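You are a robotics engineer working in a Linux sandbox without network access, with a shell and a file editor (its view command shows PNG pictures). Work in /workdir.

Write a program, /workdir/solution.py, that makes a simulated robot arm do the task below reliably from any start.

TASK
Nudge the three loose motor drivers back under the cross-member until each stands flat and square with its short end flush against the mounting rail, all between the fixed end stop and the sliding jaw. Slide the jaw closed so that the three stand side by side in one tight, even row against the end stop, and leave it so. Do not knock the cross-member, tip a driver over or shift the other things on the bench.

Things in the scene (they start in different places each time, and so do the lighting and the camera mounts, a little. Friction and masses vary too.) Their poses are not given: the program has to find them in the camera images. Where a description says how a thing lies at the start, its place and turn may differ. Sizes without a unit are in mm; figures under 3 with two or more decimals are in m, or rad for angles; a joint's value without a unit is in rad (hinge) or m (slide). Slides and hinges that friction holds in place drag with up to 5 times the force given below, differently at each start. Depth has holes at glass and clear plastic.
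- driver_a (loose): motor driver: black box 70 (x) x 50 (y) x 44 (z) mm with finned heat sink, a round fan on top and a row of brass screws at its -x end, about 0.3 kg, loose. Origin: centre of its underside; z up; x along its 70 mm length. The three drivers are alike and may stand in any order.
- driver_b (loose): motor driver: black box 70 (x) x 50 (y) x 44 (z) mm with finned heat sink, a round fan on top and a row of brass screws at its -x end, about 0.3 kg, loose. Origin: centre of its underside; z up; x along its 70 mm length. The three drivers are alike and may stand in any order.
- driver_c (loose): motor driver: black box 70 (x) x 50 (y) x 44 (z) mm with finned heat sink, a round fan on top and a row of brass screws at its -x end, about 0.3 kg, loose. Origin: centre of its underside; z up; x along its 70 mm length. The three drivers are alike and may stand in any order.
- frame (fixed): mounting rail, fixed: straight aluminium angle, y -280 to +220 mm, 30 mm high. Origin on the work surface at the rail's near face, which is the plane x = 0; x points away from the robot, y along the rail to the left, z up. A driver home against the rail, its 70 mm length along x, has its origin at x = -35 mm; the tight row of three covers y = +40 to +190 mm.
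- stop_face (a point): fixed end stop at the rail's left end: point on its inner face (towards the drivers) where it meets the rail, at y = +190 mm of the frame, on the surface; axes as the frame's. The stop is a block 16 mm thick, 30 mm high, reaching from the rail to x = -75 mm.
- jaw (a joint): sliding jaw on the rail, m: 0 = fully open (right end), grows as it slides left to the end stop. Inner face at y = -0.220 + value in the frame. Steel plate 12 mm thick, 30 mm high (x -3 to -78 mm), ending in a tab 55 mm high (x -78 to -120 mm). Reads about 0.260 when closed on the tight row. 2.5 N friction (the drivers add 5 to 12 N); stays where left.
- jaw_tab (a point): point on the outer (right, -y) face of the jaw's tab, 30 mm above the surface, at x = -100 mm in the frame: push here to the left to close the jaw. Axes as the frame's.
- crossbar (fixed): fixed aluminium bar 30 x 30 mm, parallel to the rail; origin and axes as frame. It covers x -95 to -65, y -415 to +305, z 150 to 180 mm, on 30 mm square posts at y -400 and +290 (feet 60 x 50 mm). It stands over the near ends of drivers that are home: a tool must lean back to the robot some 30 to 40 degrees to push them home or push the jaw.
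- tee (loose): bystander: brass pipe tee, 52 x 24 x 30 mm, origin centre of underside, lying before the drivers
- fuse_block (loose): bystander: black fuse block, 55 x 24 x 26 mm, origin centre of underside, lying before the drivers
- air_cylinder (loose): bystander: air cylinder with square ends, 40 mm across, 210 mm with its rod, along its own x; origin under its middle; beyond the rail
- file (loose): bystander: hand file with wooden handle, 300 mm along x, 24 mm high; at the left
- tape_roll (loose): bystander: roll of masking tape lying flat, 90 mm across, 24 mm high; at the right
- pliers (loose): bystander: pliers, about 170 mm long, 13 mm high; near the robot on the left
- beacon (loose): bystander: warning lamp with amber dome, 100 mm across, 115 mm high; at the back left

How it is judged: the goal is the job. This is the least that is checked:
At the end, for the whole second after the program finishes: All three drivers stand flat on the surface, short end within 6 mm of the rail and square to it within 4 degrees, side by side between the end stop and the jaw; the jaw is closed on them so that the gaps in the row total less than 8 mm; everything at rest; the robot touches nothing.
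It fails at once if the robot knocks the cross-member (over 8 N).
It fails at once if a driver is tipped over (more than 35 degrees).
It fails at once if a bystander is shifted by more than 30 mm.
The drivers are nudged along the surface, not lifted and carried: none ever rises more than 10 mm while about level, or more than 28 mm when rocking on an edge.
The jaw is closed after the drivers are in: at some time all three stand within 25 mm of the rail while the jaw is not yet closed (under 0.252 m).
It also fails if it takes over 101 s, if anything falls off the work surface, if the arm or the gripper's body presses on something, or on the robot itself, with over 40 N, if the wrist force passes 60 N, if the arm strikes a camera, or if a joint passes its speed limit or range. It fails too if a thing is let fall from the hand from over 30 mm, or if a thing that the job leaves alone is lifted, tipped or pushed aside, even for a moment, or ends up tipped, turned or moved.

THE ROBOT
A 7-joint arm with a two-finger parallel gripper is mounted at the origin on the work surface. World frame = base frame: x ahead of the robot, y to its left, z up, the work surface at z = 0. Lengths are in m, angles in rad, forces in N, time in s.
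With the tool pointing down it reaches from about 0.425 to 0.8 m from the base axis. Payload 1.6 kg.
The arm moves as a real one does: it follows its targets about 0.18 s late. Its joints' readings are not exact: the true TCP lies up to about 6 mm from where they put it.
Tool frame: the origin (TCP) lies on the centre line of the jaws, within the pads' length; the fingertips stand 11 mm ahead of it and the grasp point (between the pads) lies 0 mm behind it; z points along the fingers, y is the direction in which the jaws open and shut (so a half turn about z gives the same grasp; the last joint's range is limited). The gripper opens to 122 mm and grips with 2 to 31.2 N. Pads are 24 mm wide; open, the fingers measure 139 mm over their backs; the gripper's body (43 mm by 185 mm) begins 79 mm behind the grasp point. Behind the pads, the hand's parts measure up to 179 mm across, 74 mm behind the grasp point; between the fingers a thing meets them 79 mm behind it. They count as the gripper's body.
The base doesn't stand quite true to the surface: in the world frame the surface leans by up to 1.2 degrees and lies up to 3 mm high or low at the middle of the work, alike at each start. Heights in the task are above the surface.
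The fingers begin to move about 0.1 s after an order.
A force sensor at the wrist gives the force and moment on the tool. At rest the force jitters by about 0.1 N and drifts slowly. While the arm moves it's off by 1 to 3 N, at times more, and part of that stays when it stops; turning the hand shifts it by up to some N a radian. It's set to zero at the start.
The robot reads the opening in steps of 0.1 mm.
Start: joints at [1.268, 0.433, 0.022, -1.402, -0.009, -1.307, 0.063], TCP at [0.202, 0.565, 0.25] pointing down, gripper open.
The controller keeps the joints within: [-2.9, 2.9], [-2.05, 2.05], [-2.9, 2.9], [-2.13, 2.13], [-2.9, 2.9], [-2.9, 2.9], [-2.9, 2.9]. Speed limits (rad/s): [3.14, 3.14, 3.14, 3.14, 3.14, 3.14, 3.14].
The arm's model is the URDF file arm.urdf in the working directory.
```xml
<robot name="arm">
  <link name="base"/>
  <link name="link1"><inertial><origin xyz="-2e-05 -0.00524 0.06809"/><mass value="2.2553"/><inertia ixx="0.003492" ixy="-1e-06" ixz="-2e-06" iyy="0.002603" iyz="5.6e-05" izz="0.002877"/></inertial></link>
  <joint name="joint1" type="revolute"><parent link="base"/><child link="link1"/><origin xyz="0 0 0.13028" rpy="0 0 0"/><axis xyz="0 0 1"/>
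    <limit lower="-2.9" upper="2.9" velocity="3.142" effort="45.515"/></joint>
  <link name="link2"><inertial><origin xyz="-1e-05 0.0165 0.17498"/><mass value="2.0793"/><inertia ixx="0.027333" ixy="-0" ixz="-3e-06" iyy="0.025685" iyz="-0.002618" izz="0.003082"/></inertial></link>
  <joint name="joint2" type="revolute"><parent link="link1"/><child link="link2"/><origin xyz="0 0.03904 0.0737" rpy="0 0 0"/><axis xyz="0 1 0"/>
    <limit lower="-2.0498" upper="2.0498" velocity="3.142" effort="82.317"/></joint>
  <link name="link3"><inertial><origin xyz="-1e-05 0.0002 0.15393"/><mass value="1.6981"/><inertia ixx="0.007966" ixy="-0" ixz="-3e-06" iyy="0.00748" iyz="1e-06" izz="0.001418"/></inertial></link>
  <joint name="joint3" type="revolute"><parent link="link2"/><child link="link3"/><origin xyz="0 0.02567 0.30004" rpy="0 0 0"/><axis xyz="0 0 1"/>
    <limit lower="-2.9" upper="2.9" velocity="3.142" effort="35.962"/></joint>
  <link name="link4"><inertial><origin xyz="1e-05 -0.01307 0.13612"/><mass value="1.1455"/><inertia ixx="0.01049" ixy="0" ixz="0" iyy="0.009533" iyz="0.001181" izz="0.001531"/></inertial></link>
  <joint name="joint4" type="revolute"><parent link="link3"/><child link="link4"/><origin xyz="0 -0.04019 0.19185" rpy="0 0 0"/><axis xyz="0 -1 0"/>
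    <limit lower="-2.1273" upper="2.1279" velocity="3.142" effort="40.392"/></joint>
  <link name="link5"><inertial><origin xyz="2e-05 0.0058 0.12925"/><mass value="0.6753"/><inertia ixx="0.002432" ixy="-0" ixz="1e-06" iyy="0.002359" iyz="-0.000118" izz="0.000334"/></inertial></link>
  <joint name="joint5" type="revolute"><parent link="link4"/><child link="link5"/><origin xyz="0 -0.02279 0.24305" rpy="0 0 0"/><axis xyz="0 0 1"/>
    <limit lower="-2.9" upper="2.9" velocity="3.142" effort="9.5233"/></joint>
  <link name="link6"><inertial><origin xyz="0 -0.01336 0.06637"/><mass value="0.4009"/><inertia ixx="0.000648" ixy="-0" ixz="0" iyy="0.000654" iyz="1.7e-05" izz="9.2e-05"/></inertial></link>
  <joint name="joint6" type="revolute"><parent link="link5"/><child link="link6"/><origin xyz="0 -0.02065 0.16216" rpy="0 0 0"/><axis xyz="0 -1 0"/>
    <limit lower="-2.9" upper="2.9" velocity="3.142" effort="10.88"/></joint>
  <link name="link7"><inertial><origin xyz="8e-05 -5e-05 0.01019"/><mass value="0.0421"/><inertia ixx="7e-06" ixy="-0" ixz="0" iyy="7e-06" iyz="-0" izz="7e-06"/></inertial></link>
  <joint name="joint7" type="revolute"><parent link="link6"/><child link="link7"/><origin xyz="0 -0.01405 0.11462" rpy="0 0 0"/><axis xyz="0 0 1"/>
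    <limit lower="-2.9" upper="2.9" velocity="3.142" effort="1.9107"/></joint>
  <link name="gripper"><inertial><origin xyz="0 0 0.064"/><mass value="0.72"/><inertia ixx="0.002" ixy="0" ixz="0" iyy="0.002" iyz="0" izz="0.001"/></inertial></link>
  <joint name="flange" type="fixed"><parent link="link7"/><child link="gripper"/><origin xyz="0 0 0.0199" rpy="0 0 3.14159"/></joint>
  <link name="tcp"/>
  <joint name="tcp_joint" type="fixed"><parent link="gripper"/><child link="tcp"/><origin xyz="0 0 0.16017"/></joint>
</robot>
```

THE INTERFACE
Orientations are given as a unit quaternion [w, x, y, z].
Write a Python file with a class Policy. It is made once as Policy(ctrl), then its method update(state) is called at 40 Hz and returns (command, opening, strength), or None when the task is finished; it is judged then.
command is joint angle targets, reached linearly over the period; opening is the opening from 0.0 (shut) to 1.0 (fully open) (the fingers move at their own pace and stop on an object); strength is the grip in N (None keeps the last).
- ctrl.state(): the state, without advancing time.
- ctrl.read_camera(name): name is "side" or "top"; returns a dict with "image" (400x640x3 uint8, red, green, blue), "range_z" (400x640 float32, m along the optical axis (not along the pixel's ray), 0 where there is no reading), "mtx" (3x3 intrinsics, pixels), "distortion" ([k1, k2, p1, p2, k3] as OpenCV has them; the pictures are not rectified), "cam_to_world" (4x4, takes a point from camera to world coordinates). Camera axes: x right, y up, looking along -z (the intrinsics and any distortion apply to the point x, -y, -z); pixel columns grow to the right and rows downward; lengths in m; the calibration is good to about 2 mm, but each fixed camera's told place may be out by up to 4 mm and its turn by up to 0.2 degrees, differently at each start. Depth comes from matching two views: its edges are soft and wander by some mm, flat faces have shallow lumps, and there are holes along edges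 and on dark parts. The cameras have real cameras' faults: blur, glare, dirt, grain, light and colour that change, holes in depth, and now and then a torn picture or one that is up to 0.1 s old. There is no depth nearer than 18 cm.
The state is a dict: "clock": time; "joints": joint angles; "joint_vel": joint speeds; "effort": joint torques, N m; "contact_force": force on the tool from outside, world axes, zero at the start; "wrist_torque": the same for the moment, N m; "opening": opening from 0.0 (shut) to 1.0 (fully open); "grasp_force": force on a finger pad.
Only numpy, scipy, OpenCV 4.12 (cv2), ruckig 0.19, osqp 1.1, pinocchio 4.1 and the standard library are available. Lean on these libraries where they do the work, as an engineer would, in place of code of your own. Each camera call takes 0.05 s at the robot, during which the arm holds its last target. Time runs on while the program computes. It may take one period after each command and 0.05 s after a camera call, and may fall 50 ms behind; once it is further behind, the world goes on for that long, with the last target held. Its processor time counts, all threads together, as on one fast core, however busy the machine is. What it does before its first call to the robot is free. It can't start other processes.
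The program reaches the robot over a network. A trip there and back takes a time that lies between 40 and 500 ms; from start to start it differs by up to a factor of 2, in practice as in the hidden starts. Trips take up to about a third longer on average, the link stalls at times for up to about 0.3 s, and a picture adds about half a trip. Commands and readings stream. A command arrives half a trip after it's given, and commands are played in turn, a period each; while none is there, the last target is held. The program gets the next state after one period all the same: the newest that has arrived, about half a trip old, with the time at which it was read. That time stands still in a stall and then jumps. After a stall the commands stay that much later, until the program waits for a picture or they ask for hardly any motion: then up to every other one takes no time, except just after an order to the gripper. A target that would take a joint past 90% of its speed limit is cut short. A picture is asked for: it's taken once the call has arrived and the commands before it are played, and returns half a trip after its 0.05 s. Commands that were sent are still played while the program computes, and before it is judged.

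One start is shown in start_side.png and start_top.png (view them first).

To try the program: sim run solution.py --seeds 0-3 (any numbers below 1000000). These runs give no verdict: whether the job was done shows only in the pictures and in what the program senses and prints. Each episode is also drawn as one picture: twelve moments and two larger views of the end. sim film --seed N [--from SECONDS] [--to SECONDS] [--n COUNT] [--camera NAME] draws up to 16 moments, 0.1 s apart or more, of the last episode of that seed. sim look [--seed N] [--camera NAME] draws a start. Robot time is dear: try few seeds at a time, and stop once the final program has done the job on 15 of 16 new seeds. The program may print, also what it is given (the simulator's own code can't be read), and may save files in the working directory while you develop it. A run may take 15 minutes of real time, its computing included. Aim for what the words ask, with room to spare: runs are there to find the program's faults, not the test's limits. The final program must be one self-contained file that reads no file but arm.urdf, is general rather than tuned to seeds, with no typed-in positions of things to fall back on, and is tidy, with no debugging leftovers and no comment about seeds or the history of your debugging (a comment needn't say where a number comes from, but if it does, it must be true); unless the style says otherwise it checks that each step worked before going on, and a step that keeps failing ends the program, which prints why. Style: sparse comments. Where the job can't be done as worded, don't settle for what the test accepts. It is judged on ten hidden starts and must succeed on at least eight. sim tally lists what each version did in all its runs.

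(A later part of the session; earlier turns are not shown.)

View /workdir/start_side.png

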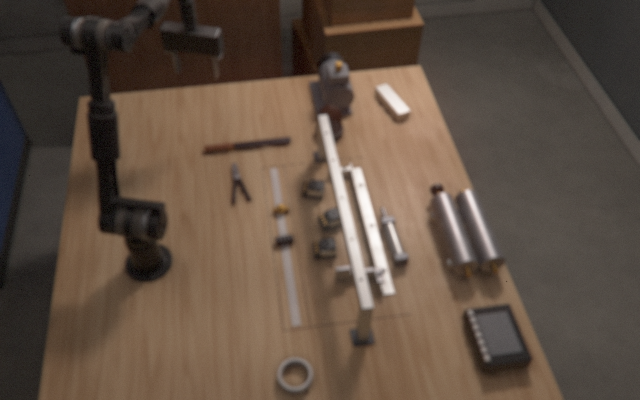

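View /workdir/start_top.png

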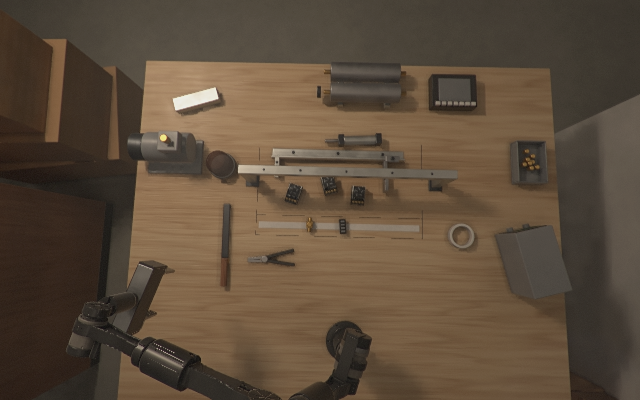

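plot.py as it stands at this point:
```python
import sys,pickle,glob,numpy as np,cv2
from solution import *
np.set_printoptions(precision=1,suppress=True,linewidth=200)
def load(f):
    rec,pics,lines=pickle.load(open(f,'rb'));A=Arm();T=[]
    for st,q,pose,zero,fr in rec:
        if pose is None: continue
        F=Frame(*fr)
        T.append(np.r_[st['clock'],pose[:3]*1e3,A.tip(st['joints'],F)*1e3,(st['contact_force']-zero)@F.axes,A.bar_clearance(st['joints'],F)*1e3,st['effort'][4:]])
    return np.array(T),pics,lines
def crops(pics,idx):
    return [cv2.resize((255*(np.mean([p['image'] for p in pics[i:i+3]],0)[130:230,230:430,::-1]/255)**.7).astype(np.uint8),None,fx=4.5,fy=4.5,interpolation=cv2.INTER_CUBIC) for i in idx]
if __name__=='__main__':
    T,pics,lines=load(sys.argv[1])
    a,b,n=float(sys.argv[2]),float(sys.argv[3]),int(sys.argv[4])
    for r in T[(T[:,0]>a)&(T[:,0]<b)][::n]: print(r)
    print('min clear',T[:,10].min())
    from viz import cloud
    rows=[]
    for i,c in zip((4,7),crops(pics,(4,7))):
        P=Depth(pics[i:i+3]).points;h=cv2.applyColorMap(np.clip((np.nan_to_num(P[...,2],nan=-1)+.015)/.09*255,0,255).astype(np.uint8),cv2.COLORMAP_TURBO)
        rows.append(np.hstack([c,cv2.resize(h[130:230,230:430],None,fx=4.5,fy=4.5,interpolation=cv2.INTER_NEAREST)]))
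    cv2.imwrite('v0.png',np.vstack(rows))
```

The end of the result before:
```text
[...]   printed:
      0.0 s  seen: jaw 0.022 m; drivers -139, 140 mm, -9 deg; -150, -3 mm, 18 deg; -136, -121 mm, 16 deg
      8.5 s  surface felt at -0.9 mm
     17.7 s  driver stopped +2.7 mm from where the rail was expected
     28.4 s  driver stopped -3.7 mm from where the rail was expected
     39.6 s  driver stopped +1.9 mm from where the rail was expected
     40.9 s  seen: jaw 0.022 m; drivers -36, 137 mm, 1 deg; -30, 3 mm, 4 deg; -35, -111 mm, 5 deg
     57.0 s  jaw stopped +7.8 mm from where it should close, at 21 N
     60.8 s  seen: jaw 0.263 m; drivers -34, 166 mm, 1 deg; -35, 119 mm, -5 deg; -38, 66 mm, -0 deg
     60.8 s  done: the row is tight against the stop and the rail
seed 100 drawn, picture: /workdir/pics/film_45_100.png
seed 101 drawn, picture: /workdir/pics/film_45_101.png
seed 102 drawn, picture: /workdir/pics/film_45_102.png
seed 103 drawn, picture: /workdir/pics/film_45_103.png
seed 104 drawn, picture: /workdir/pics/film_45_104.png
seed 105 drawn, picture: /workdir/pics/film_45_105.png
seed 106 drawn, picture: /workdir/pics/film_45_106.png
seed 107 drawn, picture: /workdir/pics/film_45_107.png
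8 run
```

```bash
cd /workdir; cat solution.py devtail.py > probe.py; cat >> probe.py <<E
_P=Policy
class Policy(_P):
    n=0
    def push_home(s,scene,loose,force):
        s.n+=1
        if s.n==2: loose=[0,1,2];force=4.0
        return (yield from super().push_home(scene,loose,force))
E
sim run probe.py --seeds 107 | tee p.log; python3 plot.py $(grep -o 'data/run.*pkl' p.log) 20 29 6
```

View /workdir/v0.png

```text
seed 107: ran (85.1 s, 0.97 s of it while the program computed)
  peaks (forces smoothed over 0.04 s; joint_speed as a share of its limit): {'wrist_N': 29.93, 'joint_speed': 0.39}
  printed:
      0.0 s  seen: jaw 0.022 m; drivers -139, 140 mm, -9 deg; -150, -3 mm, 18 deg; -136, -121 mm, 16 deg
      8.5 s  surface felt at -0.9 mm
     17.7 s  driver stopped +2.7 mm from where the rail was expected
     28.4 s  driver stopped -3.7 mm from where the rail was expected
     39.6 s  driver stopped +1.9 mm from where the rail was expected
     40.9 s  seen: jaw 0.022 m; drivers -36, 137 mm, 1 deg; -30, 3 mm, 4 deg; -35, -111 mm, 5 deg
     57.0 s  jaw stopped +7.8 mm from where it should close, at 21 N
     60.8 s  seen: jaw 0.263 m; drivers -34, 166 mm, 1 deg; -35, 119 mm, -5 deg; -38, 66 mm, -0 deg
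     69.1 s  driver stopped +2.3 mm from where the rail was expected
     75.1 s  driver stopped -0.7 mm from where the rail was expected
     81.2 s  driver stopped -0.7 mm from where the rail was expected
     82.5 s  seen: jaw 0.263 m; drivers -35, 166 mm, -0 deg; -35, 118 mm, -4 deg; -38, 65 mm, 2 deg
     82.5 s  done: the row is tight against the stop and the rail
    data/run_1799218067995387963.pkl
seed 107 drawn, picture: /workdir/pics/film_46_107.png
1 run
[  20.  -182.8 -135.2   85.  -181.5 -121.6   86.8    0.3    0.1   -0.4   93.1    0.8   -0.3   -0.1]
[  20.2 -182.8 -135.2   84.8 -182.4 -131.8   85.6    1.1    1.2    0.3   94.2    0.7   -0.4   -0.1]
[  20.3 -182.8 -135.2   78.  -184.1 -137.1   84.9   -0.     0.9    0.9   96.     0.8   -0.5   -0.1]
[  20.5 -182.8 -135.2   67.5 -181.5 -131.7   84.7   -0.     0.9    0.1   92.3    0.8   -0.6   -0.1]
[  20.6 -182.8 -135.2   57.  -181.4 -133.6   83.4    0.6    0.3   -0.2   92.2    0.8   -0.6   -0.1]
[  20.7 -182.8 -135.2   46.5 -179.2 -134.1   77.1    0.7    0.8    0.3   89.5    0.7   -0.5   -0.1]
[  20.9 -182.8 -135.2   36.  -181.1 -134.6   65.1    0.3    1.8    1.1   91.3    0.8   -0.6   -0.1]
[  21.1 -182.8 -135.2   30.2 -181.9 -134.8   54.8    0.5    0.6   -0.    93.5    0.8   -0.7   -0.1]
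[  21.2 -182.8 -135.2   26.5 -182.3 -134.8   43.     0.4   -0.1    1.2   96.7    0.8   -0.6   -0.1]
[  21.4 -182.8 -135.2   22.7 -182.6 -134.7   34.     0.2    0.7    0.1   99.9    0.8   -0.7   -0.1]
[  21.5 -182.8 -135.2   20.  -182.5 -134.7   29.3    0.8    0.6    0.2  101.7    0.8   -0.7   -0.1]
[  21.6 -182.8 -135.2   20.  -182.4 -134.6   25.6    0.4    0.5    0.4  103.3    0.8   -0.7   -0. ]
[  21.8 -182.5 -135.1   20.  -182.6 -134.8   21.6    0.2    0.1    0.1  105.2    0.8   -0.7   -0.1]
[  22.  -178.7 -134.    20.  -182.7 -135.1   20.3   -0.     0.    -0.   106.     0.8   -0.7   -0.1]
[  22.1 -174.7 -132.8   20.  -182.6 -135.2   20.1   -0.2   -0.1    0.1  106.     0.8   -0.7   -0.1]
[  22.3 -170.7 -131.6   20.  -180.9 -134.6   20.    -0.3   -0.2    0.1  105.1    0.8   -0.7   -0.1]
[  22.4 -167.  -130.1   20.  -178.7 -133.8   19.7    0.1   -0.     0.4  104.1    0.8   -0.7   -0.1]
[  22.6 -163.5 -128.4   20.  -175.6 -132.7   19.3    0.1   -0.2    0.3  102.5    0.8   -0.7   -0.1]
[  22.7 -160.  -126.8   20.  -171.8 -132.5   19.3   -0.1   -0.3   -0.1  100.6    0.8   -0.6   -0.1]
[  22.9 -156.4 -125.3   20.  -167.4 -132.5   20.    -0.5   -0.2   -0.3   98.3    1.    -0.2    0.1]
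[  23.  -152.8 -123.8   20.  -163.3 -131.    20.    -1.    -0.1    0.    96.4    1.1   -0.2    0.1]
[  23.1 -149.1 -122.5   20.  -159.4 -128.6   19.9   -1.1   -0.3    0.6   94.5    0.9   -0.2    0. ]
[  23.3 -145.4 -121.2   20.  -155.9 -125.9   19.1   -1.4   -0.5    2.1   93.8    1.    -0.1    0.1]
[  23.5 -141.6 -120.    20.  -152.7 -124.2   18.7   -1.2   -0.5    1.3   92.8    1.    -0.1    0.1]
[  23.6 -137.8 -118.9   20.  -149.4 -122.4   18.3   -1.8   -0.5    1.4   91.9    1.    -0.1    0.1]
[  23.8 -133.9 -117.9   20.  -146.7 -120.9   17.8   -1.5   -0.6    1.2   91.3    1.    -0.     0.1]
[  23.9 -130.  -117.    20.  -143.4 -119.6   17.8   -1.5   -0.1    0.9   89.8    1.1   -0.1    0.1]
[  24.1 -126.  -116.2   20.  -138.3 -118.    18.6   -0.6   -0.7   -0.2   86.4    1.1   -0.1    0.1]
[  24.2 -122.  -115.5   20.  -132.8 -115.8   19.6   -1.4    0.    -0.6   82.6    1.    -0.1    0.1]
[  24.4 -118.  -114.8   20.  -129.3 -115.4   20.5   -1.1    0.5   -0.4   80.3    1.1    0.1    0.1]
[  24.5 -113.9 -114.2   20.  -124.8 -115.4   21.6   -1.5   -0.1   -0.5   77.5    1.1    0.     0.1]
[  24.6 -109.8 -113.7   20.  -120.7 -115.1   22.7   -1.3    0.    -0.3   74.8    1.1    0.     0.1]
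[  24.8 -105.7 -113.3   20.  -116.9 -114.7   23.2   -1.8    0.4    0.1   72.3    1.     0.1    0.1]
[  25.  -101.5 -113.    20.  -112.3 -114.3   22.    -2.4   -0.1    1.6   69.9    0.9    0.1    0.1]
[  25.1  -97.4 -112.7   20.  -108.8 -113.9   21.    -2.1    0.4    1.3   68.     0.5    0.1    0.1]
[  25.3  -93.2 -112.5   20.  -104.7 -113.5   20.4   -2.     0.2    1.    65.4    0.1    0.2    0.1]
[  25.4  -89.  -112.3   20.  -100.4 -113.    20.1   -2.1    0.4    1.4   62.4    0.2    0.2    0.1]
[  25.6  -84.8 -112.3   20.   -96.5 -112.7   20.1   -1.9    0.6    1.4   59.6    0.1    0.2    0.1]
[  25.7  -80.6 -112.3   20.   -92.4 -112.5   20.    -1.7   -0.3    1.3   56.4    0.2    0.2    0.1]
[  25.8  -77.9 -112.3   20.   -89.1 -112.4   20.    -2.4    0.4    1.1   53.8    0.1    0.2    0.1]
[  26.   -76.7 -112.3   20.   -84.  -112.4   20.    -2.5    0.7    1.4   49.6    0.1    0.2    0.1]
[  26.2  -75.5 -112.3   20.   -79.8 -112.3   20.    -2.2    0.6    1.1   46.     0.1    0.2    0.1]
[  26.3  -74.3 -112.3   20.   -77.9 -112.3   20.    -2.4    0.4    1.1   44.4    0.1    0.2    0.1]
[  26.4  -73.1 -112.3   20.   -76.9 -112.3   20.    -2.2    0.3    1.2   43.5    0.1    0.2    0.1]
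[  26.6  -71.9 -112.3   20.   -75.3 -112.3   20.    -1.8    0.3    1.2   42.2    0.2    0.2    0.1]
[  26.7  -70.7 -112.3   20.   -74.4 -112.3   20.    -2.1    0.1    1.    41.4    0.1    0.2    0.1]
[  26.9  -69.5 -112.3   20.   -74.  -112.3   19.8   -4.6    0.8    3.2   40.9    0.4    0.3    0.1]
[  27.1  -68.3 -112.3   20.   -73.8 -112.4   19.7   -6.7    2.3    5.1   40.6    0.6    0.6    0.1]
[  27.2  -67.1 -112.3   20.   -73.7 -112.4   19.6   -9.1    1.7    7.    40.4    0.8    0.6    0.1]
[  27.4  -72.3 -112.3   20.   -73.6 -112.4   19.5  -11.1    2.6    8.7   40.2    1.1    0.6    0.1]
[  27.5  -85.3 -112.3   23.1  -73.6 -112.4   19.5  -13.1    3.5   10.    40.     1.2    0.7    0.1]
[  27.6  -98.4 -112.3   35.6  -73.5 -112.4   19.5  -13.4    3.4   10.2   40.     1.7    0.6   -0.1]
[  27.8 -111.4 -112.3   48.   -74.5 -112.8   17.7    0.1    0.5   -0.1   42.1    0.7    0.2   -0.1]
[  28.  -124.4 -112.3   60.5  -85.1 -110.5   22.9   -0.5    1.1   -0.    48.1   -0.1    0.4   -0.1]
[  28.1 -137.4 -112.3   72.9 -100.2 -113.7   37.1   -1.3    0.2    0.3   53.9    0.     0.2   -0.1]
[  28.2 -147.3 -112.3   82.4 -111.2 -113.3   48.7   -1.2   -0.2    0.1   57.8    0.     0.2    0.1]
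[  28.4 -150.3 -111.7   85.  -121.7 -113.7   62.5   -0.7    0.4   -0.    64.1    0.     0.3    0.1]
[  28.6 -153.7 -104.4   85.  -136.2 -113.9   76.7   -0.9    0.2   -0.6   73.8    0.     0.3    0.1]
[  28.7 -160.9  -89.2   85.  -143.3 -113.1   83.2   -0.6   -0.     1.6   76.4   -0.     0.3    0.1]
[  28.8 -171.4  -66.8   85.  -148.7 -111.6   84.7   -0.7    0.2    0.3   80.1    0.     0.1   -0.1]
min clear 18.67266650825866
```

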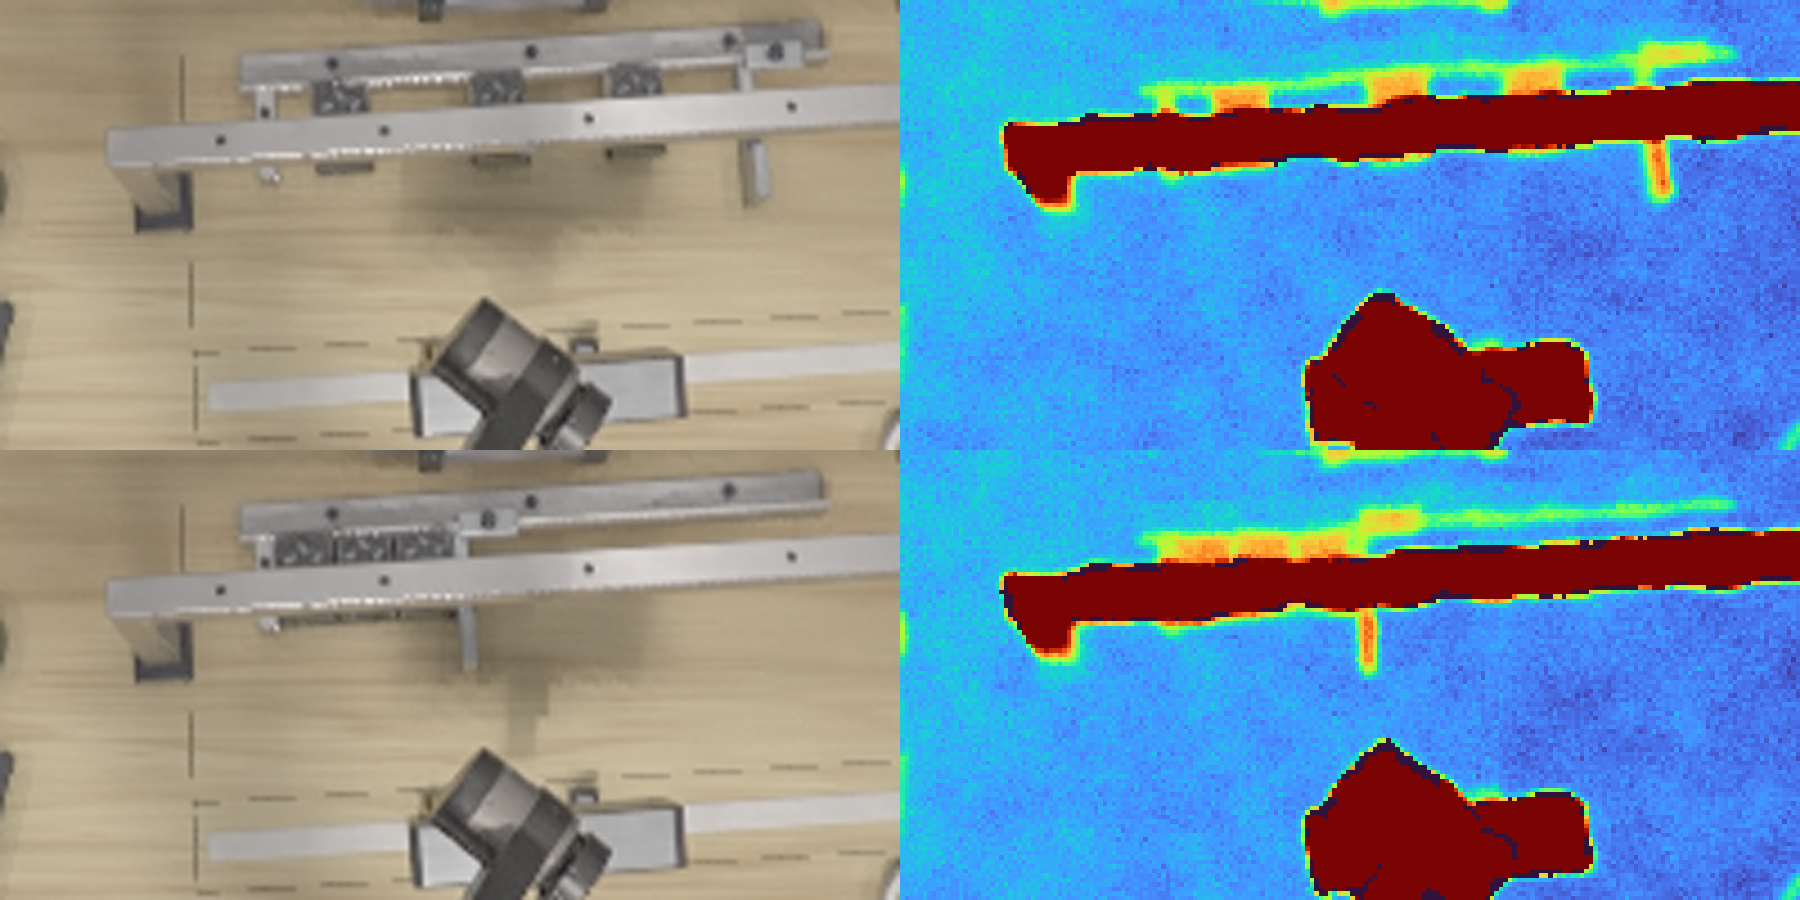

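```bash
cd /workdir; sim run solution.py --seeds 108-115 | tee b.log; python3 - <<'E'
import cv2,re,numpy as np
fs=re.findall(r'picture: (\S+)',open('a.log').read()+open('b.log').read())
t=[cv2.resize(cv2.imread(f)[675+100:675+290,150:510],None,fx=1.35,fy=1.35,interpolation=cv2.INTER_CUBIC) for f in fs]
cv2.imwrite('v0.png',np.vstack([np.hstack(t[i:i+4]) for i in range(0,16,4)]))
E
sim tally solution.py
```

View /workdir/v0.png

```text
seed 108: ran (59.68 s, 0.92 s of it while the program computed)
  peaks (forces smoothed over 0.04 s; joint_speed as a share of its limit): {'wrist_N': 28.54, 'joint_speed': 0.39}
  printed:
      0.0 s  seen: jaw 0.035 m; drivers -127, 130 mm, 4 deg; -128, -6 mm, -15 deg; -131, -127 mm, 13 deg
      8.9 s  surface felt at -2.7 mm
     18.0 s  driver stopped +3.4 mm from where the rail was expected
     27.7 s  driver stopped -1.3 mm from where the rail was expected
     37.7 s  driver stopped -1.0 mm from where the rail was expected
     39.0 s  seen: jaw 0.036 m; drivers -33, 139 mm, -12 deg; -32, -14 mm, -5 deg; -35, -118 mm, 1 deg
     53.6 s  jaw stopped +2.7 mm from where it should close, at 20 N
     57.1 s  seen: jaw 0.259 m; drivers -36, 163 mm, 3 deg; -36, 116 mm, -7 deg; -37, 63 mm, 2 deg
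     57.1 s  done: the row is tight against the stop and the rail
seed 109: ran (58.98 s, 0.85 s of it while the program computed)
  peaks (forces smoothed over 0.04 s; joint_speed as a share of its limit): {'wrist_N': 22.8, 'joint_speed': 0.5}
  printed:
      0.0 s  seen: jaw 0.035 m; drivers -120, 143 mm, -0 deg; -114, -4 mm, 16 deg; -97, -129 mm, 8 deg
      8.7 s  surface felt at -1.7 mm
     17.8 s  driver stopped +5.5 mm from where the rail was expected
     27.6 s  driver stopped -1.2 mm from where the rail was expected
     36.1 s  driver stopped -1.3 mm from where the rail was expected
     37.2 s  seen: jaw 0.035 m; drivers -34, 142 mm, 7 deg; -33, 16 mm, -14 deg; -38, -124 mm, 3 deg
     52.9 s  jaw stopped +8.9 mm from where it should close, at 20 N
     56.5 s  seen: jaw 0.261 m; drivers -37, 164 mm, -0 deg; -36, 115 mm, 0 deg; -32, 58 mm, 15 deg
     56.5 s  done: the row is tight against the stop and the rail
seed 110: ran (61.58 s, 0.96 s of it while the program computed)
  peaks (forces smoothed over 0.04 s; joint_speed as a share of its limit): {'wrist_N': 27.37, 'joint_speed': 0.41}
  printed:
      0.0 s  seen: jaw 0.020 m; drivers -148, 128 mm, -9 deg; -149, 9 mm, 5 deg; -128, -112 mm, -7 deg
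      8.2 s  surface felt at +0.4 mm
     18.9 s  driver stopped +10.0 mm from where the rail was expected
     29.3 s  driver stopped -0.5 mm from where the rail was expected
     39.2 s  driver stopped -0.7 mm from where the rail was expected
     40.5 s  seen: jaw 0.020 m; drivers -34, 123 mm, 2 deg; -31, 13 mm, -3 deg; -37, -115 mm, 5 deg
     55.7 s  jaw stopped +1.0 mm from where it should close, at 22 N
     59.1 s  seen: jaw 0.260 m; drivers -31, 165 mm, 2 deg; -34, 121 mm, -14 deg; -37, 64 mm, 2 deg
     59.1 s  done: the row is tight against the stop and the rail
seed 111: ran (62.51 s, 0.8 s of it while the program computed)
  peaks (forces smoothed over 0.04 s; joint_speed as a share of its limit): {'wrist_N': 33.63, 'joint_speed': 0.39}
  printed:
      0.0 s  seen: jaw 0.004 m; drivers -137, 115 mm, 8 deg; -147, 1 mm, 14 deg; -135, -118 mm, -18 deg
      8.8 s  surface felt at +1.8 mm
     18.0 s  driver stopped +2.4 mm from where the rail was expected
     28.5 s  driver stopped -1.1 mm from where the rail was expected
     38.9 s  driver stopped -1.5 mm from where the rail was expected
     40.0 s  seen: jaw 0.005 m; drivers -30, 124 mm, 3 deg; -37, 9 mm, -1 deg; -37, -130 mm, 1 deg
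     56.3 s  jaw stopped +3.9 mm from where it should close, at 25 N
     59.8 s  seen: jaw 0.259 m; drivers -35, 166 mm, -5 deg; -31, 115 mm, -4 deg; -34, 64 mm, -6 deg
     59.8 s  done: the row is tight against the stop and the rail
seed 112: ran (60.65 s, 0.99 s of it while the program computed)
  peaks (forces smoothed over 0.04 s; joint_speed as a share of its limit): {'wrist_N': 19.48, 'joint_speed': 0.41}
  printed:
      0.0 s  seen: jaw 0.031 m; drivers -132, 134 mm, 12 deg; -97, 17 mm, -3 deg; -139, -108 mm, 10 deg
      9.5 s  surface felt at -8.3 mm
     19.1 s  driver stopped +4.9 mm from where the rail was expected
     27.8 s  driver stopped -0.5 mm from where the rail was expected
     38.0 s  driver stopped -0.9 mm from where the rail was expected
     39.4 s  seen: jaw 0.030 m; drivers -38, 142 mm, -1 deg; -32, 16 mm, -7 deg; -32, -99 mm, -0 deg
     54.1 s  jaw stopped +0.1 mm from where it should close, at 14 N
     58.0 s  seen: jaw 0.262 m; drivers -33, 172 mm, -11 deg; -39, 118 mm, -3 deg; -32, 65 mm, 2 deg
     58.0 s  done: the row is tight against the stop and the rail
seed 113: ran (62.33 s, 0.92 s of it while the program computed)
  peaks (forces smoothed over 0.04 s; joint_speed as a share of its limit): {'wrist_N': 31.6, 'joint_speed': 0.39}
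  printed:
      0.0 s  seen: jaw 0.012 m; drivers -148, 137 mm, 2 deg; -135, -2 mm, 9 deg; -105, -108 mm, 14 deg
      9.6 s  surface felt at -0.3 mm
     19.0 s  driver stopped -1.9 mm from where the rail was expected
     29.1 s  driver stopped -1.0 mm from where the rail was expected
     38.4 s  driver stopped -0.9 mm from where the rail was expected
     39.6 s  seen: jaw 0.012 m; drivers -32, 137 mm, -2 deg; -31, -2 mm, 7 deg; -31, -102 mm, -3 deg
     55.8 s  jaw stopped +1.1 mm from where it should close, at 21 N
     59.4 s  seen: jaw 0.262 m; drivers -37, 168 mm, -5 deg; -33, 118 mm, -2 deg; -37, 63 mm, 7 deg
     59.4 s  done: the row is tight against the stop and the rail
seed 114: ran (58.78 s, 0.86 s of it while the program computed)
  peaks (forces smoothed over 0.04 s; joint_speed as a share of its limit): {'wrist_N': 27.41, 'joint_speed': 0.51}
  printed:
      0.0 s  seen: jaw 0.010 m; drivers -104, 113 mm, -19 deg; -121, -9 mm, 22 deg; -105, -136 mm, -3 deg
      8.7 s  surface felt at -1.0 mm
     16.9 s  driver stopped +3.3 mm from where the rail was expected
     26.8 s  driver stopped -0.6 mm from where the rail was expected
     36.4 s  driver stopped -0.9 mm from where the rail was expected
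     37.6 s  seen: jaw 0.010 m; drivers -34, 105 mm, -0 deg; -31, 2 mm, 9 deg; -36, -131 mm, -10 deg
     52.8 s  jaw stopped +2.4 mm from where it should close, at 18 N
     56.1 s  seen: jaw 0.257 m; drivers -36, 162 mm, 2 deg; -36, 108 mm, 9 deg; -33, 59 mm, 4 deg
     56.1 s  done: the row is tight against the stop and the rail
seed 115: ran (60.23 s, 1.11 s of it while the program computed)
  peaks (forces smoothed over 0.04 s; joint_speed as a share of its limit): {'wrist_N': 30.69, 'joint_speed': 0.4}
  printed:
      0.0 s  seen: jaw 0.035 m; drivers -137, 128 mm, -12 deg; -126, -4 mm, 8 deg; -117, -105 mm, 6 deg
      9.4 s  surface felt at -3.5 mm
     18.7 s  driver stopped +2.2 mm from where the rail was expected
     28.6 s  driver stopped -1.4 mm from where the rail was expected
     37.9 s  driver stopped -1.4 mm from where the rail was expected
     39.1 s  seen: jaw 0.035 m; drivers -34, 125 mm, -8 deg; -35, 5 mm, -2 deg; -33, -101 mm, -0 deg
     54.0 s  jaw stopped +1.9 mm from where it should close, at 22 N
     57.4 s  seen: jaw 0.262 m; drivers -34, 170 mm, -7 deg; -38, 119 mm, -7 deg; -36, 62 mm, 8 deg
     57.4 s  done: the row is tight against the stop and the rail
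seed 108 drawn, picture: /workdir/pics/film_54_108.png
seed 109 drawn, picture: /workdir/pics/film_54_109.png
seed 110 drawn, picture: /workdir/pics/film_54_110.png
seed 111 drawn, picture: /workdir/pics/film_54_111.png
seed 112 drawn, picture: /workdir/pics/film_54_112.png
seed 113 drawn, picture: /workdir/pics/film_54_113.png
seed 114 drawn, picture: /workdir/pics/film_54_114.png
seed 115 drawn, picture: /workdir/pics/film_54_115.png
8 run
version 1, cap.py: 6 runs, on seeds 0-5; peak wrist force 0 N, highest fall 0 mm, largest shift of a thing to be left alone 0 mm
version 2, exp.py: 1 runs, on seeds 0; peak wrist force 21 N, highest fall 0 mm, largest shift of a thing to be left alone 0 mm
version 3, dev.py: 1 runs, on seeds 0; peak wrist force 35 N, highest fall 0 mm, largest shift of a thing to be left alone 0 mm
version 4, dev.py: 3 runs, on seeds 1-3; peak wrist force 40 N, highest fall 0 mm, largest shift of a thing to be left alone 0 mm
version 5, cap.py: 24 runs, on seeds 10-33; peak wrist force 0 N, highest fall 0 mm, largest shift of a thing to be left alone 0 mm
version 6, stress1.py: 1 runs, on seeds 15; peak wrist force 29 N, highest fall 0 mm, largest shift of a thing to be left alone 0 mm
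version 7, stress-1.py: 1 runs, on seeds 22; peak wrist force 37 N, highest fall 0 mm, largest shift of a thing to be left alone 0 mm
version 8, solution.py as it stands: 16 runs, on seeds 100-115; peak wrist force 34 N, highest fall 0 mm, largest shift of a thing to be left alone 0 mm
version 9, probe.py: 1 runs, on seeds 107; peak wrist force 30 N, highest fall 0 mm, largest shift of a thing to be left alone 0 mm
```

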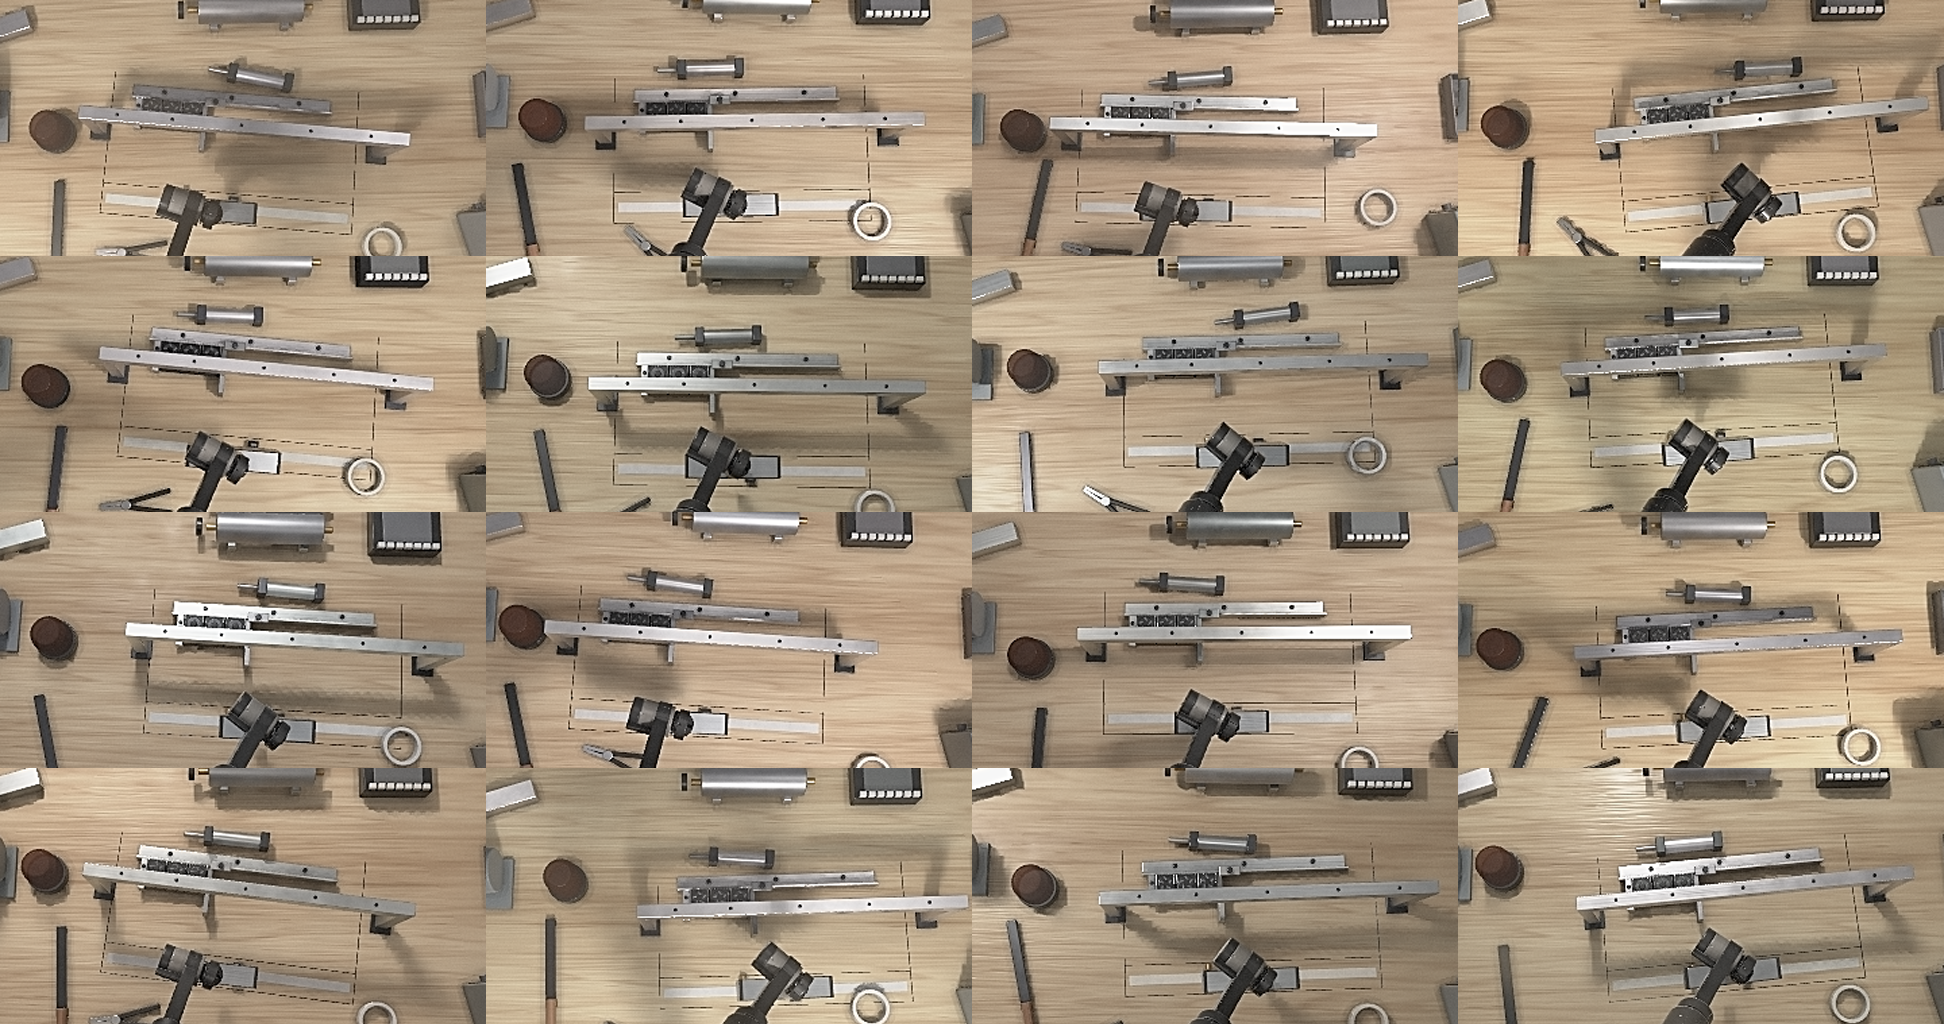

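```bash
cd /workdir; rm -rf data __pycache__ an.py cap.py dev.py devtail.py exp.py off.py plot.py probe.py pt.py reach.py rng.py st.py st2.py stress1.py stress-1.py viz.py v0.png v1.png a.log b.log p.log; ls; grep -n "#" solution.py; sim tally solution.py | grep stands
```

```text
arm.urdf
pics
solution.py
start_side.png
start_top.png
20:# Parts as boxes standing on the surface: (x0, x1, y0, y1, height).
30:# Tool frame.
38:ELBOW_SWIVEL = -0.9  # joint 3: shortens the least reach and keeps the wrist off its singularity
42:SHORT_RUN = 0.020  # a driver this near the rail is pushed straight, with the fingers shut
45:PLACE_ERROR = 0.013  # camera and arm together
48:CLAMP_FORCE, MAX_JAW_FORCE = 8.0, 31.0  # over the sliding drag, and in all
49:EDGE_WIDTH, DEPTH_BLUR = 0.0015, 0.9  # m, pixels
88:# ---------------------------------------------------------------- perception
256:        # The cross-member hides most of a driver that is home, so its yaw is only rough.
261:# ------------------------------------------------------------------ planning
376:# ----------------------------------------------------------------- execution
389:        self.frame = None  # the same frame, corrected by what the fingers touch
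465:            # A driver with little room behind it waits until touching the rail has refined the frame.
512:        closed = JAW_CLOSED_Y - offset - 0.004  # the hand rolls under load, and its tip trails
528:                # Yield in x and z, so that friction on the tab does not build up a shear force.
version 8, solution.py as it stands: 16 runs, on seeds 100-115; peak wrist force 34 N, highest fall 0 mm, largest shift of a thing to be left alone 0 mm
```

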